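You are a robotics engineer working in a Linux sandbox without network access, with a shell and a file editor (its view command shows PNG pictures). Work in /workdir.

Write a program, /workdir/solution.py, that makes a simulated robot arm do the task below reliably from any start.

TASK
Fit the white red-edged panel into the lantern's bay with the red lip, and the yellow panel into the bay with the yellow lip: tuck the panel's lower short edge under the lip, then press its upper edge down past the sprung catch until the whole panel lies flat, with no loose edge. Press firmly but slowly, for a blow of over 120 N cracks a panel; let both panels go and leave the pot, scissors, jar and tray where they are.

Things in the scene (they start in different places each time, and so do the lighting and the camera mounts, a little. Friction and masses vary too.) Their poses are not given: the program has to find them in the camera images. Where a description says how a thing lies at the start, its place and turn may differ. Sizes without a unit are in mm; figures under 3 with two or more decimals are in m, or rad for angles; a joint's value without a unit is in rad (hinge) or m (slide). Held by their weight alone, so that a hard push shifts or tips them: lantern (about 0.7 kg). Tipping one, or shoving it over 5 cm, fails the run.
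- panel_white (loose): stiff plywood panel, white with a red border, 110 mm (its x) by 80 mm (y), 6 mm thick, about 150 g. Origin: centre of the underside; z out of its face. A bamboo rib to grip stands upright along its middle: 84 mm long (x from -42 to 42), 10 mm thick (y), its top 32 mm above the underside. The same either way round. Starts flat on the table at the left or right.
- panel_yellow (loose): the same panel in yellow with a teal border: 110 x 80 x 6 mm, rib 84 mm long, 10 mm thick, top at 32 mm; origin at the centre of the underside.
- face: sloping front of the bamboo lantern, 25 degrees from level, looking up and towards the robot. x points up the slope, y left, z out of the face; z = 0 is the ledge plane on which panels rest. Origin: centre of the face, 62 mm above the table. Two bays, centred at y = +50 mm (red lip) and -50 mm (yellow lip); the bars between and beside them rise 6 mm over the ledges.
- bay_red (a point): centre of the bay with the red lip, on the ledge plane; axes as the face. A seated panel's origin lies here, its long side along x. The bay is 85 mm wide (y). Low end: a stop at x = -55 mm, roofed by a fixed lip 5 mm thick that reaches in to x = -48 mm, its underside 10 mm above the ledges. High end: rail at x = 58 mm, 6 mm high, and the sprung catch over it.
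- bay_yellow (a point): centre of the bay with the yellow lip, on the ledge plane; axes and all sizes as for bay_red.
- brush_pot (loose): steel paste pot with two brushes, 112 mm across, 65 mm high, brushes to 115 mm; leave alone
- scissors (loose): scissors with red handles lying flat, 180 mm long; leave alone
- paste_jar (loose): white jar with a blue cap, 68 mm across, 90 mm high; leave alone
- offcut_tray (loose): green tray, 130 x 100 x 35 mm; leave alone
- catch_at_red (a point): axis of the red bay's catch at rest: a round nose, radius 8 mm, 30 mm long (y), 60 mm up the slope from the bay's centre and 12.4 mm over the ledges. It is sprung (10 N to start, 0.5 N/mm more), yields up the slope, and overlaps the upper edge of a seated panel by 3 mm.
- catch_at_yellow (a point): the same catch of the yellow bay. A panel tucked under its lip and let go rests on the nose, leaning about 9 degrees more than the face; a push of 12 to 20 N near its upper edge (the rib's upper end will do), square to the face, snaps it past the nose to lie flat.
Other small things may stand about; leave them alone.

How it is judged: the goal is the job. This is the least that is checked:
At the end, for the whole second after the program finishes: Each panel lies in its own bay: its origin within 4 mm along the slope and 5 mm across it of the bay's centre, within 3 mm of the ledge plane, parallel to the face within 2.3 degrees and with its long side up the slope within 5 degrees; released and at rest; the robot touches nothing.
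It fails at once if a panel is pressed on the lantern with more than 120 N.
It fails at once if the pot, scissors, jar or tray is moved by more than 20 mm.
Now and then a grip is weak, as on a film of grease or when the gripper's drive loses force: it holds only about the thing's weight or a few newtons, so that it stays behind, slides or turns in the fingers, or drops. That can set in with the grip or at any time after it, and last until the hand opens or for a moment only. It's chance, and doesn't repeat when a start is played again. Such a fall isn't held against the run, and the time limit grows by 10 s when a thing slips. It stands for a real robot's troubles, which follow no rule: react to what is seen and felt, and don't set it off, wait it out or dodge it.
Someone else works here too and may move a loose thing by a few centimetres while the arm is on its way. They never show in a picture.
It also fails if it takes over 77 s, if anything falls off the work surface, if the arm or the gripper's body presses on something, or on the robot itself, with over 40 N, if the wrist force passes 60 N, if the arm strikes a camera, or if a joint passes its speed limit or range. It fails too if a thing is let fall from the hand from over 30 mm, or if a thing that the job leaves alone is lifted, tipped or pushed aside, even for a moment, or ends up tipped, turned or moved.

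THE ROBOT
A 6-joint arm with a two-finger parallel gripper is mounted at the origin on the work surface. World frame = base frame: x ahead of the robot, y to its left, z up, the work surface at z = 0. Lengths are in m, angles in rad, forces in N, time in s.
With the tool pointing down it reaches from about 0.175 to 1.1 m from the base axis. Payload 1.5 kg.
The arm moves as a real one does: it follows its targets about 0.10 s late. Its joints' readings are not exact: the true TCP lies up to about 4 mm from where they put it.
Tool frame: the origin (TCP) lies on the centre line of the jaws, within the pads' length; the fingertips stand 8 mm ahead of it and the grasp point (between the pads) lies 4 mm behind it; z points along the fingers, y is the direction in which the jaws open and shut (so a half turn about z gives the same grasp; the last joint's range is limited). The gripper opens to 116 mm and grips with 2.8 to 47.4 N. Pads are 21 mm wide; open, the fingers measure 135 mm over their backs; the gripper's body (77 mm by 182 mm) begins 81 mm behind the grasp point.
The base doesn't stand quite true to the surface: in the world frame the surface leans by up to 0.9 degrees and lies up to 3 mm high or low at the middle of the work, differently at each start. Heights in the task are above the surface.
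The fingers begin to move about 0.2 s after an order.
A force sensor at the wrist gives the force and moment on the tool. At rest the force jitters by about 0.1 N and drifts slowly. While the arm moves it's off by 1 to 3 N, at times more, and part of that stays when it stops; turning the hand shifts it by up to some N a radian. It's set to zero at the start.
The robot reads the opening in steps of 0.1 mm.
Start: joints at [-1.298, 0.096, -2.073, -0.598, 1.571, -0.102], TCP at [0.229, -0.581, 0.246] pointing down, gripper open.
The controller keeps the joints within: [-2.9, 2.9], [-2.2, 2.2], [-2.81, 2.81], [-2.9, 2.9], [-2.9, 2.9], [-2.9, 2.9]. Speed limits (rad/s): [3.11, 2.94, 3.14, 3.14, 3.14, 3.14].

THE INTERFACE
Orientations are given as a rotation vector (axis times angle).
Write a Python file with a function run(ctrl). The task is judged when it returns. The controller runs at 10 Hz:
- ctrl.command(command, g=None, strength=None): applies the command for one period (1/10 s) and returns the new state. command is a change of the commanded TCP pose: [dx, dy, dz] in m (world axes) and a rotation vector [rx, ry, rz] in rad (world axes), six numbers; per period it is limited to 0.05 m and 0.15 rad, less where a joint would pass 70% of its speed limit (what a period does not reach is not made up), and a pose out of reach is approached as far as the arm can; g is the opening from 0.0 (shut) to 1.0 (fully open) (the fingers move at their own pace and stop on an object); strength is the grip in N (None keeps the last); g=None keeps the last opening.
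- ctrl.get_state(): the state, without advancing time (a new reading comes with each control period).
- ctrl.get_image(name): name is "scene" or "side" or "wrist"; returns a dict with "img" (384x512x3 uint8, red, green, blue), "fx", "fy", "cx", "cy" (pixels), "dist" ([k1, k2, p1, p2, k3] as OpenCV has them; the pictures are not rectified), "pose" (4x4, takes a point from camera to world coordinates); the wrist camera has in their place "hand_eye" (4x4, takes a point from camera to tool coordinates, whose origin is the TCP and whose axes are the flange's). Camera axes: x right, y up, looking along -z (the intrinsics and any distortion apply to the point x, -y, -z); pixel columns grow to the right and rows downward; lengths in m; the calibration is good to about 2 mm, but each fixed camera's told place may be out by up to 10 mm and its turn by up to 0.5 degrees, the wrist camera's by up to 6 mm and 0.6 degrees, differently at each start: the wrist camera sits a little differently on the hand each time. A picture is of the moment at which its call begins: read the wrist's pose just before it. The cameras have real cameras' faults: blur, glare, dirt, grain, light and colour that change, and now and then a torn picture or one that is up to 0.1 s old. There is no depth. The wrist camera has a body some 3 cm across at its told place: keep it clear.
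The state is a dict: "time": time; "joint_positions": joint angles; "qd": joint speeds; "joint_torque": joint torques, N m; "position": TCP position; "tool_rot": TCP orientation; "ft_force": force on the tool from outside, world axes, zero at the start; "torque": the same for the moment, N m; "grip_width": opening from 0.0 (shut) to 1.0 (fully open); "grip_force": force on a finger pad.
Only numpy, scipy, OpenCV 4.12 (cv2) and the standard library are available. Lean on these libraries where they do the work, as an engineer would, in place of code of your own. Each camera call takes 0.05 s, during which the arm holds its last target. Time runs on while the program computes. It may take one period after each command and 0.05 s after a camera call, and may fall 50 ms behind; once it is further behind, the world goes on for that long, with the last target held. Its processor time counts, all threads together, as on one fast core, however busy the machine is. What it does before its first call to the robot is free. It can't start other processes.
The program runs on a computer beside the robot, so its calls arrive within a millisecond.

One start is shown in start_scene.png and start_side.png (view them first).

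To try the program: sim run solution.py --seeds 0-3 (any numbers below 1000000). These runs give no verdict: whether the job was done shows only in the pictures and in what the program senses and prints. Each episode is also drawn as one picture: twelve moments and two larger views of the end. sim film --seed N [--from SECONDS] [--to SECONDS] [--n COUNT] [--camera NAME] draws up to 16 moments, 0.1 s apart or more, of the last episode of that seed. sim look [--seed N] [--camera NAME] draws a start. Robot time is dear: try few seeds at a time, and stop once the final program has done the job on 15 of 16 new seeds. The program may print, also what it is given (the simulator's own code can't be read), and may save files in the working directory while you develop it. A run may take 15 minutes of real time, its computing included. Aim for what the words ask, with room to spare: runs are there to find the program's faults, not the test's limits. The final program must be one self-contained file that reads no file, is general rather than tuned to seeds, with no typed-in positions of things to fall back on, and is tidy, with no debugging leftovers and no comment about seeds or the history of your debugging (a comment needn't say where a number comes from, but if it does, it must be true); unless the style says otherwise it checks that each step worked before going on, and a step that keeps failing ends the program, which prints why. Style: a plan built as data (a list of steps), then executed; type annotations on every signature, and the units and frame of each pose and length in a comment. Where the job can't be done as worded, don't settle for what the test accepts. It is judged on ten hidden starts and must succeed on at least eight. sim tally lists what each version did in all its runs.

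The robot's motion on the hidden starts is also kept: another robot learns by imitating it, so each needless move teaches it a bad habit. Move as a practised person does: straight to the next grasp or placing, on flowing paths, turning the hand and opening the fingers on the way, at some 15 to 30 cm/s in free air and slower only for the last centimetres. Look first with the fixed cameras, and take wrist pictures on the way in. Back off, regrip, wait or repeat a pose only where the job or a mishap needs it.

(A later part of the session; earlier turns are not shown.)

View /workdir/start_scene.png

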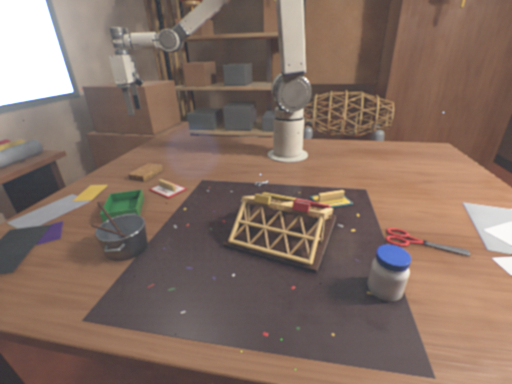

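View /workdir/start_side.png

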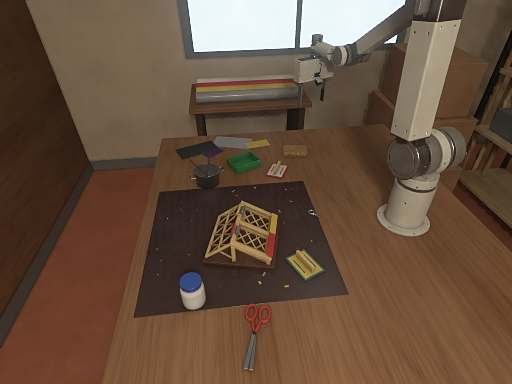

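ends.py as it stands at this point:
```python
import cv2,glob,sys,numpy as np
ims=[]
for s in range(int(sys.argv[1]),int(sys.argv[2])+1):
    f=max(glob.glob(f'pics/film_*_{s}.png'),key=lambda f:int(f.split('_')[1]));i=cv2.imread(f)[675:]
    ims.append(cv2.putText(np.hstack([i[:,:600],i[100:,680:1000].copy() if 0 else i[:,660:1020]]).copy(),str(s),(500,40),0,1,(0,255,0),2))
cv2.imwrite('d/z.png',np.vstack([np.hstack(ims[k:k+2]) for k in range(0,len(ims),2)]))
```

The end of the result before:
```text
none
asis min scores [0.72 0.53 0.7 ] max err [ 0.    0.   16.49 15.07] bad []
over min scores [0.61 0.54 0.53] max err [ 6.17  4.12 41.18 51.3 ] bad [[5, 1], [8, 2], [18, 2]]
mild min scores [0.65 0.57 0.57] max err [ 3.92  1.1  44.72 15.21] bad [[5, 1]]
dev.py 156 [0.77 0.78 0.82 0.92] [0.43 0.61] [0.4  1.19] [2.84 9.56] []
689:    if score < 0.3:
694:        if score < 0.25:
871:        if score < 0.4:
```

```bash
cd /workdir; grep -c DBG solution.py; md5sum solution.py; sim run solution.py --seeds 200-207 | grep -v drawn | tee d/final1.txt; python ends.py 200 207
```

View /workdir/d/z.png

```text
0
fb97c4bd4ec9963e23fea5357acd0474  solution.py
seed 200: ran (25.09 s, 0.14 s of it while the program computed)
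  peaks (forces smoothed over 0.04 s; joint_speed as a share of its limit): {'wrist_N': 13.85, 'joint_speed': 0.41}
  printed:
    Both panels lie flat in their bays.
seed 201: ran (25.27 s, 0.22 s of it while the program computed)
  peaks (forces smoothed over 0.04 s; joint_speed as a share of its limit): {'wrist_N': 14.21, 'joint_speed': 0.44}
  printed:
    Both panels lie flat in their bays.
seed 202: ran (25.83 s, 0.08 s of it while the program computed)
  peaks (forces smoothed over 0.04 s; joint_speed as a share of its limit): {'wrist_N': 14.98, 'joint_speed': 0.5}
  printed:
    Both panels lie flat in their bays.
seed 203: ran (25.34 s, 0.09 s of it while the program computed)
  peaks (forces smoothed over 0.04 s; joint_speed as a share of its limit): {'wrist_N': 14.8, 'joint_speed': 0.46}; upsets: ['panel_white was moved 23 mm at 13.3 s']
  printed:
    Both panels lie flat in their bays.
seed 204: ran (25.22 s, 0.17 s of it while the program computed)
  peaks (forces smoothed over 0.04 s; joint_speed as a share of its limit): {'wrist_N': 13.55, 'joint_speed': 0.38}
  printed:
    Both panels lie flat in their bays.
seed 205: ran (24.94 s, 0.19 s of it while the program computed)
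  peaks (forces smoothed over 0.04 s; joint_speed as a share of its limit): {'wrist_N': 13.69, 'joint_speed': 0.44}; upsets: ['panel_white was moved 21 mm at 13.1 s']
  printed:
    Both panels lie flat in their bays.
seed 206: ran (25.58 s, 0.23 s of it while the program computed)
  peaks (forces smoothed over 0.04 s; joint_speed as a share of its limit): {'wrist_N': 14.18, 'joint_speed': 0.32}; upsets: ['panel_white was moved 22 mm at 1.5 s']
  printed:
    Both panels lie flat in their bays.
seed 207: ran (26.62 s, 0.28 s of it while the program computed)
  peaks (forces smoothed over 0.04 s; joint_speed as a share of its limit): {'wrist_N': 14.27, 'joint_speed': 0.39}; upsets: ['panel_white was moved 16 mm at 1.4 s']
  printed:
    Both panels lie flat in their bays.
8 run
```

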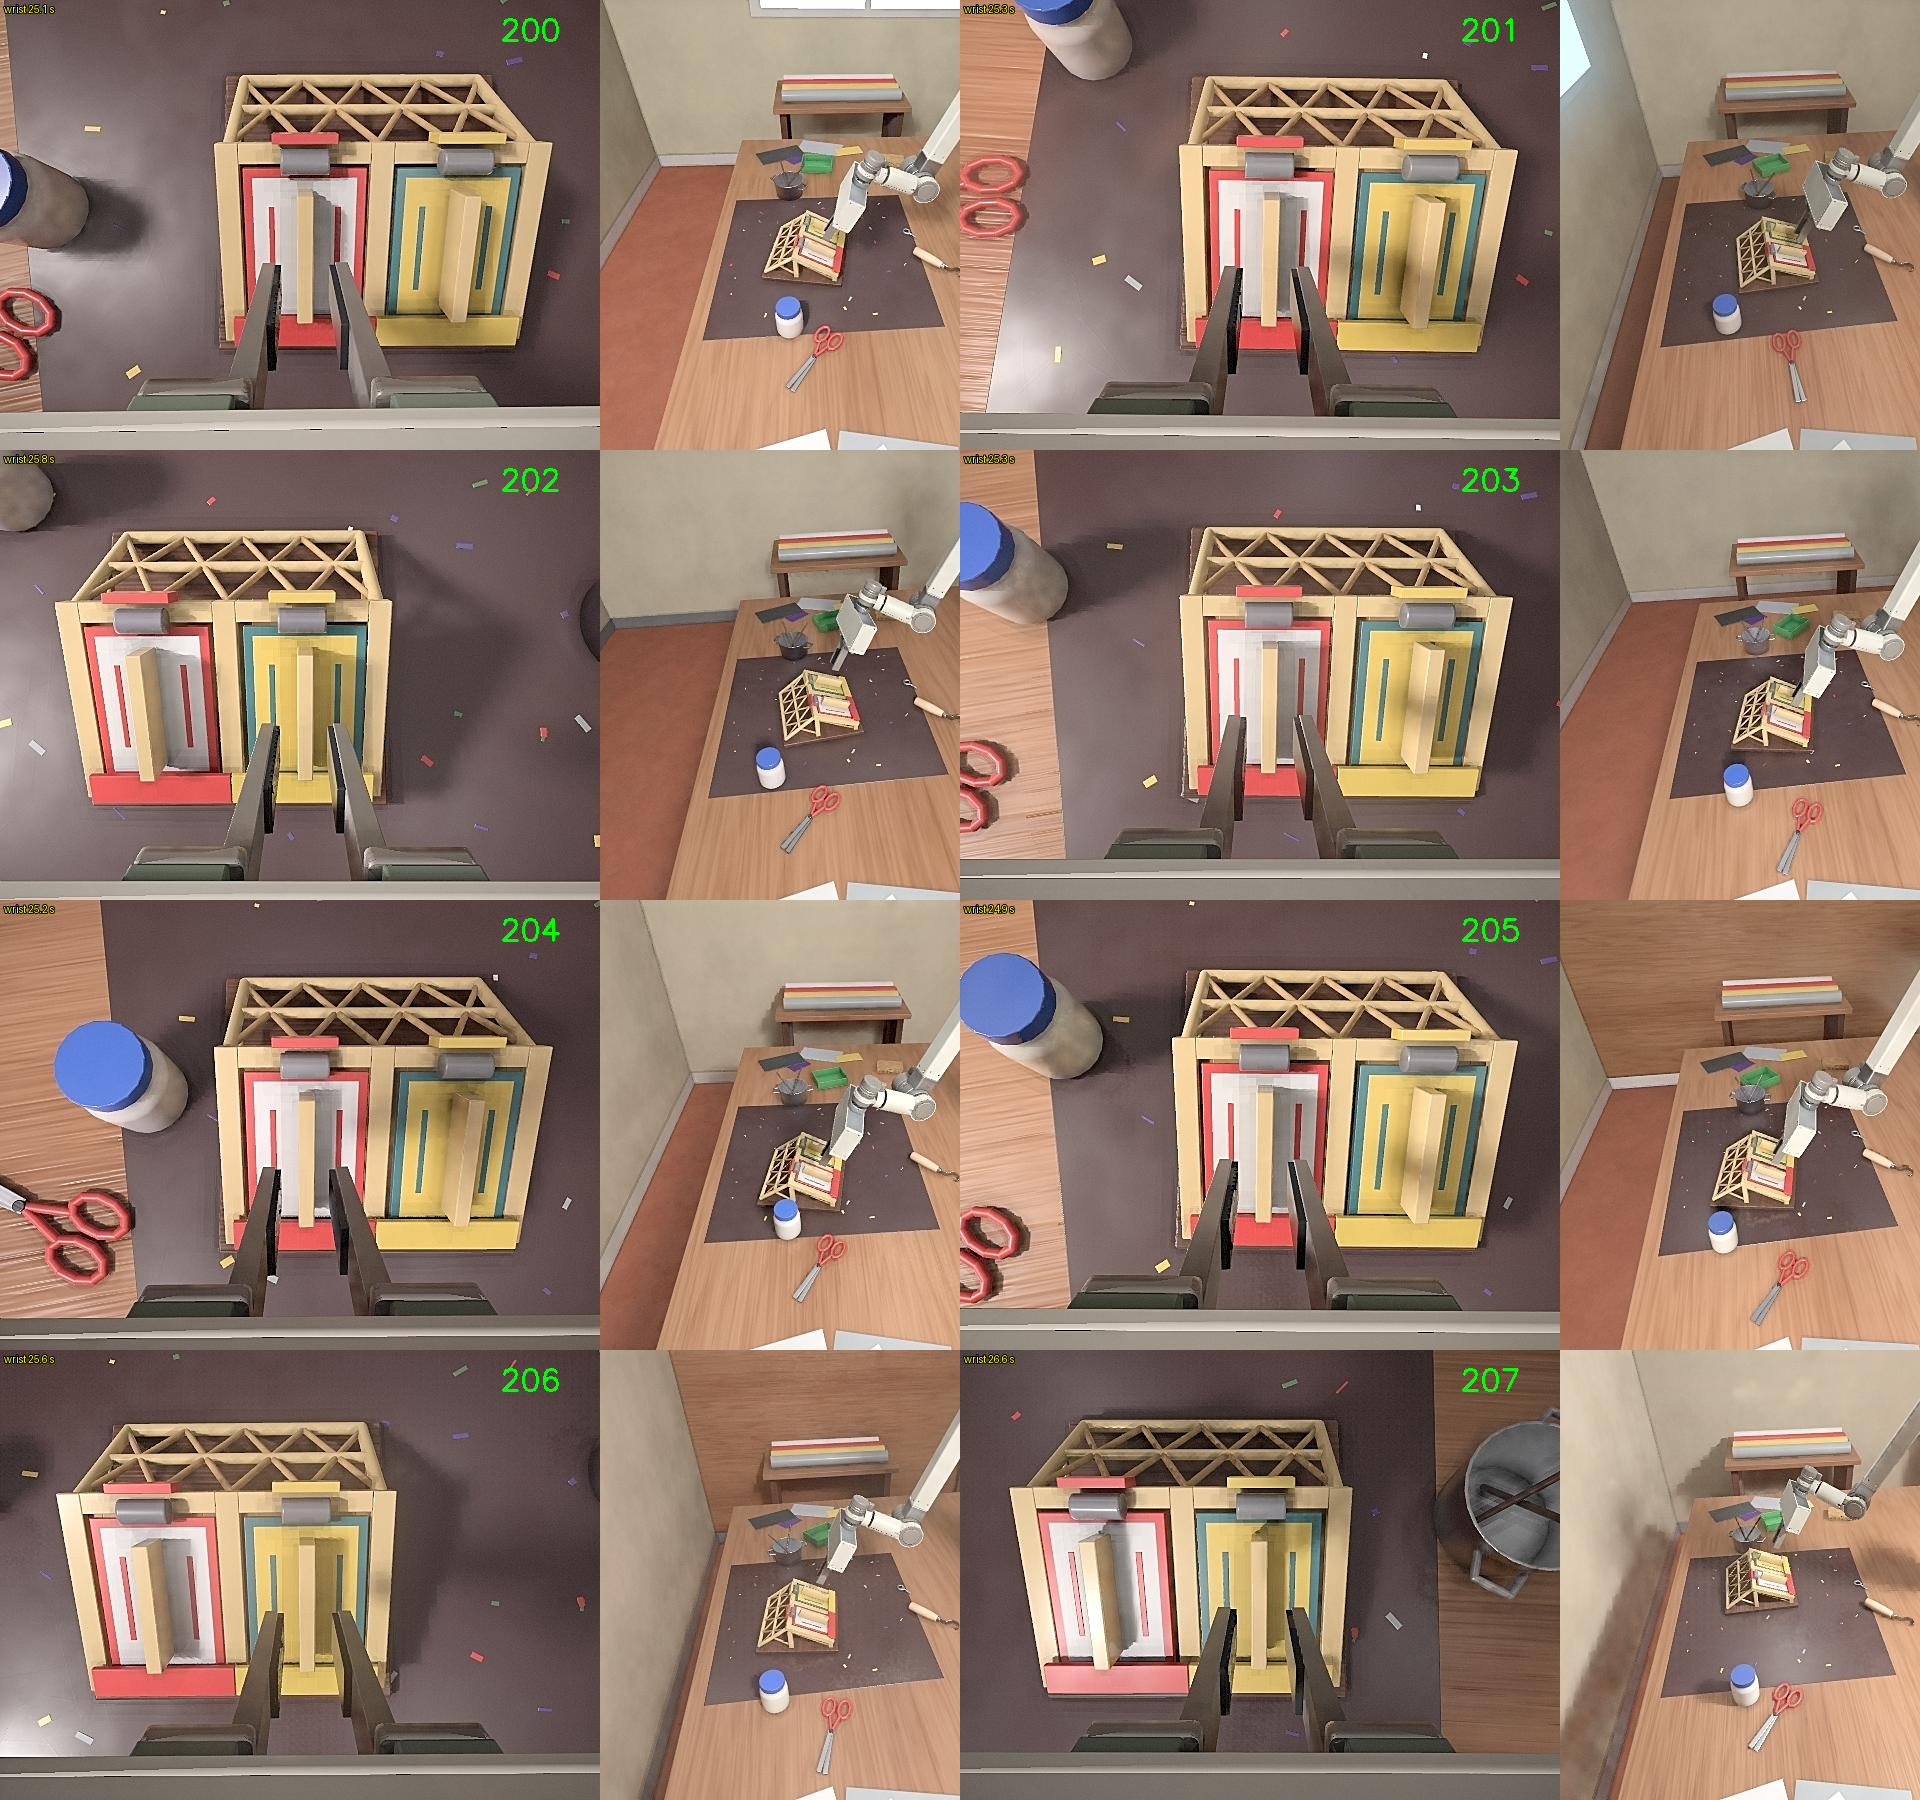

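```bash
cd /workdir; sim run solution.py --seeds 208-215 | grep -v drawn | tee d/final2.txt; python ends.py 208 215; md5sum solution.py; sim tally | tail -15
python - <<'E'
import ast
t=ast.parse(open('solution.py').read())
print('unannotated:',[f.name for f in ast.walk(t) if isinstance(f,ast.FunctionDef) and (f.returns is None or any(a.annotation is None and a.arg!='self' for a in f.args.args))])
E
grep -niE "seed|debug|open\(|pickle" solution.py
```

View /workdir/d/z.png

```text
seed 208: ran (26.43 s, 0.18 s of it while the program computed)
  peaks (forces smoothed over 0.04 s; joint_speed as a share of its limit): {'wrist_N': 15.31, 'joint_speed': 0.53}
  printed:
    Both panels lie flat in their bays.
seed 209: ran (25.87 s, 0.12 s of it while the program computed)
  peaks (forces smoothed over 0.04 s; joint_speed as a share of its limit): {'wrist_N': 14.77, 'joint_speed': 0.31}
  printed:
    Both panels lie flat in their bays.
seed 210: ran (25.52 s, 0.17 s of it while the program computed)
  peaks (forces smoothed over 0.04 s; joint_speed as a share of its limit): {'wrist_N': 14.2, 'joint_speed': 0.47}; upsets: ['panel_white was moved 23 mm at 1.9 s']
  printed:
    Both panels lie flat in their bays.
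seed 211: ran (25.62 s, 0.17 s of it while the program computed)
  peaks (forces smoothed over 0.04 s; joint_speed as a share of its limit): {'wrist_N': 12.8, 'joint_speed': 0.4}; upsets: ['panel_white was moved 22 mm at 13.7 s']
  printed:
    Both panels lie flat in their bays.
seed 212: ran (24.99 s, 0.14 s of it while the program computed)
  peaks (forces smoothed over 0.04 s; joint_speed as a share of its limit): {'wrist_N': 15.99, 'joint_speed': 0.63}
  printed:
    Both panels lie flat in their bays.
seed 213: ran (27.95 s, 0.15 s of it while the program computed)
  peaks (forces smoothed over 0.04 s; joint_speed as a share of its limit): {'wrist_N': 16.21, 'joint_speed': 0.62}
  printed:
    release (yellow panel) failed: the panel did not stay under the lip
    find (yellow panel) failed: the panel lies under its lip
    Both panels lie flat in their bays.
seed 214: ran (25.25 s, 0.1 s of it while the program computed)
  peaks (forces smoothed over 0.04 s; joint_speed as a share of its limit): {'wrist_N': 14.75, 'joint_speed': 0.63}; upsets: ['panel_white was moved 24 mm at 1.4 s']
  printed:
    Both panels lie flat in their bays.
seed 215: ran (26.27 s, 0.12 s of it while the program computed)
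  peaks (forces smoothed over 0.04 s; joint_speed as a share of its limit): {'wrist_N': 15.79, 'joint_speed': 0.44}; upsets: ['panel_white was moved 25 mm at 12.0 s']
  printed:
    lift (white panel) failed: the panel left the fingers
    Both panels lie flat in their bays.
8 run
fb97c4bd4ec9963e23fea5357acd0474  solution.py
versions 1-16: 51 runs
version 17, dev_21.py: 1 runs, on seeds 21; peak wrist force 14 N, highest fall 10 mm, largest shift of a thing to be left alone 50 mm
version 18, dev_22.py: 1 runs, on seeds 22; peak wrist force 14 N, highest fall 0 mm, largest shift of a thing to be left alone 0 mm
version 19, dev_23.py: 1 runs, on seeds 23; peak wrist force 15 N, highest fall 0 mm, largest shift of a thing to be left alone 0 mm
version 20, dev_24.py: 1 runs, on seeds 24; peak wrist force 12 N, highest fall 11 mm, largest shift of a thing to be left alone 62 mm
version 21, dev_25.py: 1 runs, on seeds 25; peak wrist force 14 N, highest fall 0 mm, largest shift of a thing to be left alone 0 mm
version 22, dev_26.py: 1 runs, on seeds 26; peak wrist force 14 N, highest fall 0 mm, largest shift of a thing to be left alone 0 mm
version 23, dev_27.py: 1 runs, on seeds 27; peak wrist force 14 N, highest fall 1 mm, largest shift of a thing to be left alone 0 mm
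version 24, dev_24.py: 1 runs, on seeds 24; peak wrist force 16 N, highest fall 2 mm, largest shift of a thing to be left alone 0 mm
version 25, dev_28.py: 1 runs, on seeds 28; peak wrist force 15 N, highest fall 8 mm, largest shift of a thing to be left alone 0 mm
version 26, solution.py: 8 runs, on seeds 100-107; peak wrist force 17 N, highest fall 1 mm, largest shift of a thing to be left alone 0 mm
version 27, cap2.py: 1 runs, on seeds 104; peak wrist force 0 N, highest fall 0 mm, largest shift of a thing to be left alone 0 mm
version 28, solution.py as it stands: 16 runs, on seeds 200-215; peak wrist force 16 N, highest fall 1 mm, largest shift of a thing to be left alone 0 mm
unannotated: []
```

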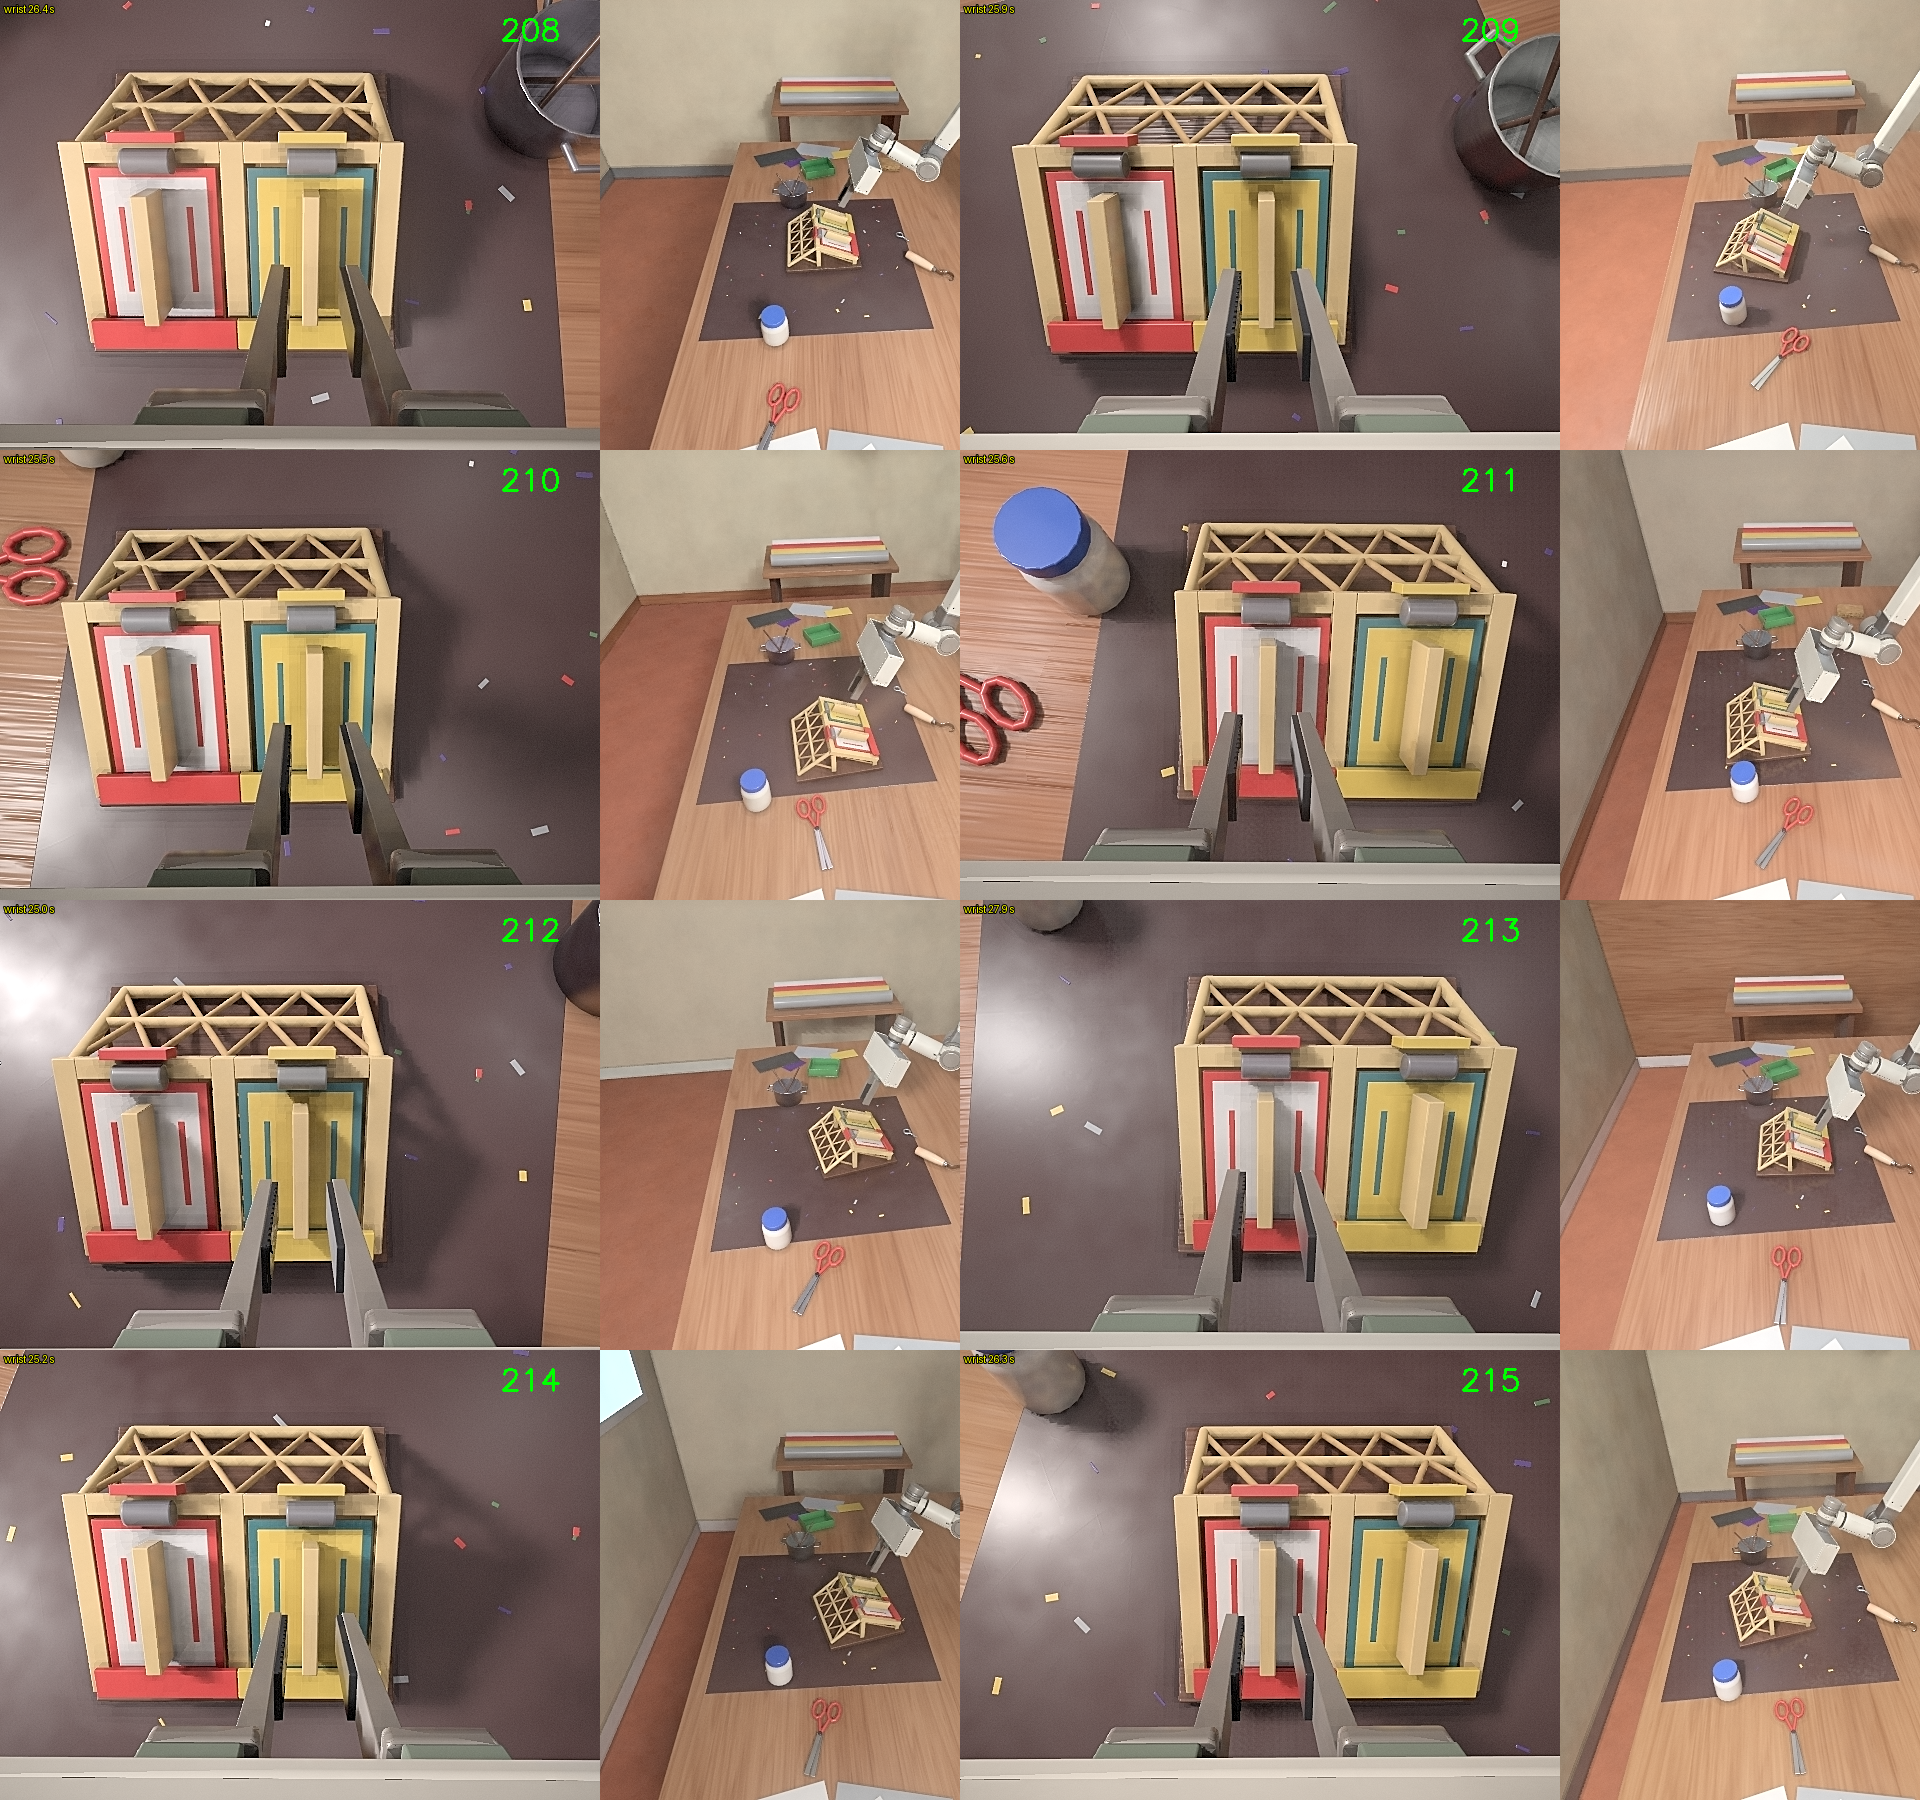

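```bash
cd /workdir && md5sum solution.py && wc -l solution.py && sim tally | tail -60
```

```text
fb97c4bd4ec9963e23fea5357acd0474  solution.py
973 solution.py
versions 1-16: 51 runs
version 17, dev_21.py: 1 runs, on seeds 21; peak wrist force 14 N, highest fall 10 mm, largest shift of a thing to be left alone 50 mm
version 18, dev_22.py: 1 runs, on seeds 22; peak wrist force 14 N, highest fall 0 mm, largest shift of a thing to be left alone 0 mm
version 19, dev_23.py: 1 runs, on seeds 23; peak wrist force 15 N, highest fall 0 mm, largest shift of a thing to be left alone 0 mm
version 20, dev_24.py: 1 runs, on seeds 24; peak wrist force 12 N, highest fall 11 mm, largest shift of a thing to be left alone 62 mm
version 21, dev_25.py: 1 runs, on seeds 25; peak wrist force 14 N, highest fall 0 mm, largest shift of a thing to be left alone 0 mm
version 22, dev_26.py: 1 runs, on seeds 26; peak wrist force 14 N, highest fall 0 mm, largest shift of a thing to be left alone 0 mm
version 23, dev_27.py: 1 runs, on seeds 27; peak wrist force 14 N, highest fall 1 mm, largest shift of a thing to be left alone 0 mm
version 24, dev_24.py: 1 runs, on seeds 24; peak wrist force 16 N, highest fall 2 mm, largest shift of a thing to be left alone 0 mm
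version 25, dev_28.py: 1 runs, on seeds 28; peak wrist force 15 N, highest fall 8 mm, largest shift of a thing to be left alone 0 mm
version 26, solution.py: 8 runs, on seeds 100-107; peak wrist force 17 N, highest fall 1 mm, largest shift of a thing to be left alone 0 mm
version 27, cap2.py: 1 runs, on seeds 104; peak wrist force 0 N, highest fall 0 mm, largest shift of a thing to be left alone 0 mm
version 28, solution.py as it stands: 16 runs, on seeds 200-215; peak wrist force 16 N, highest fall 1 mm, largest shift of a thing to be left alone 0 mm
```

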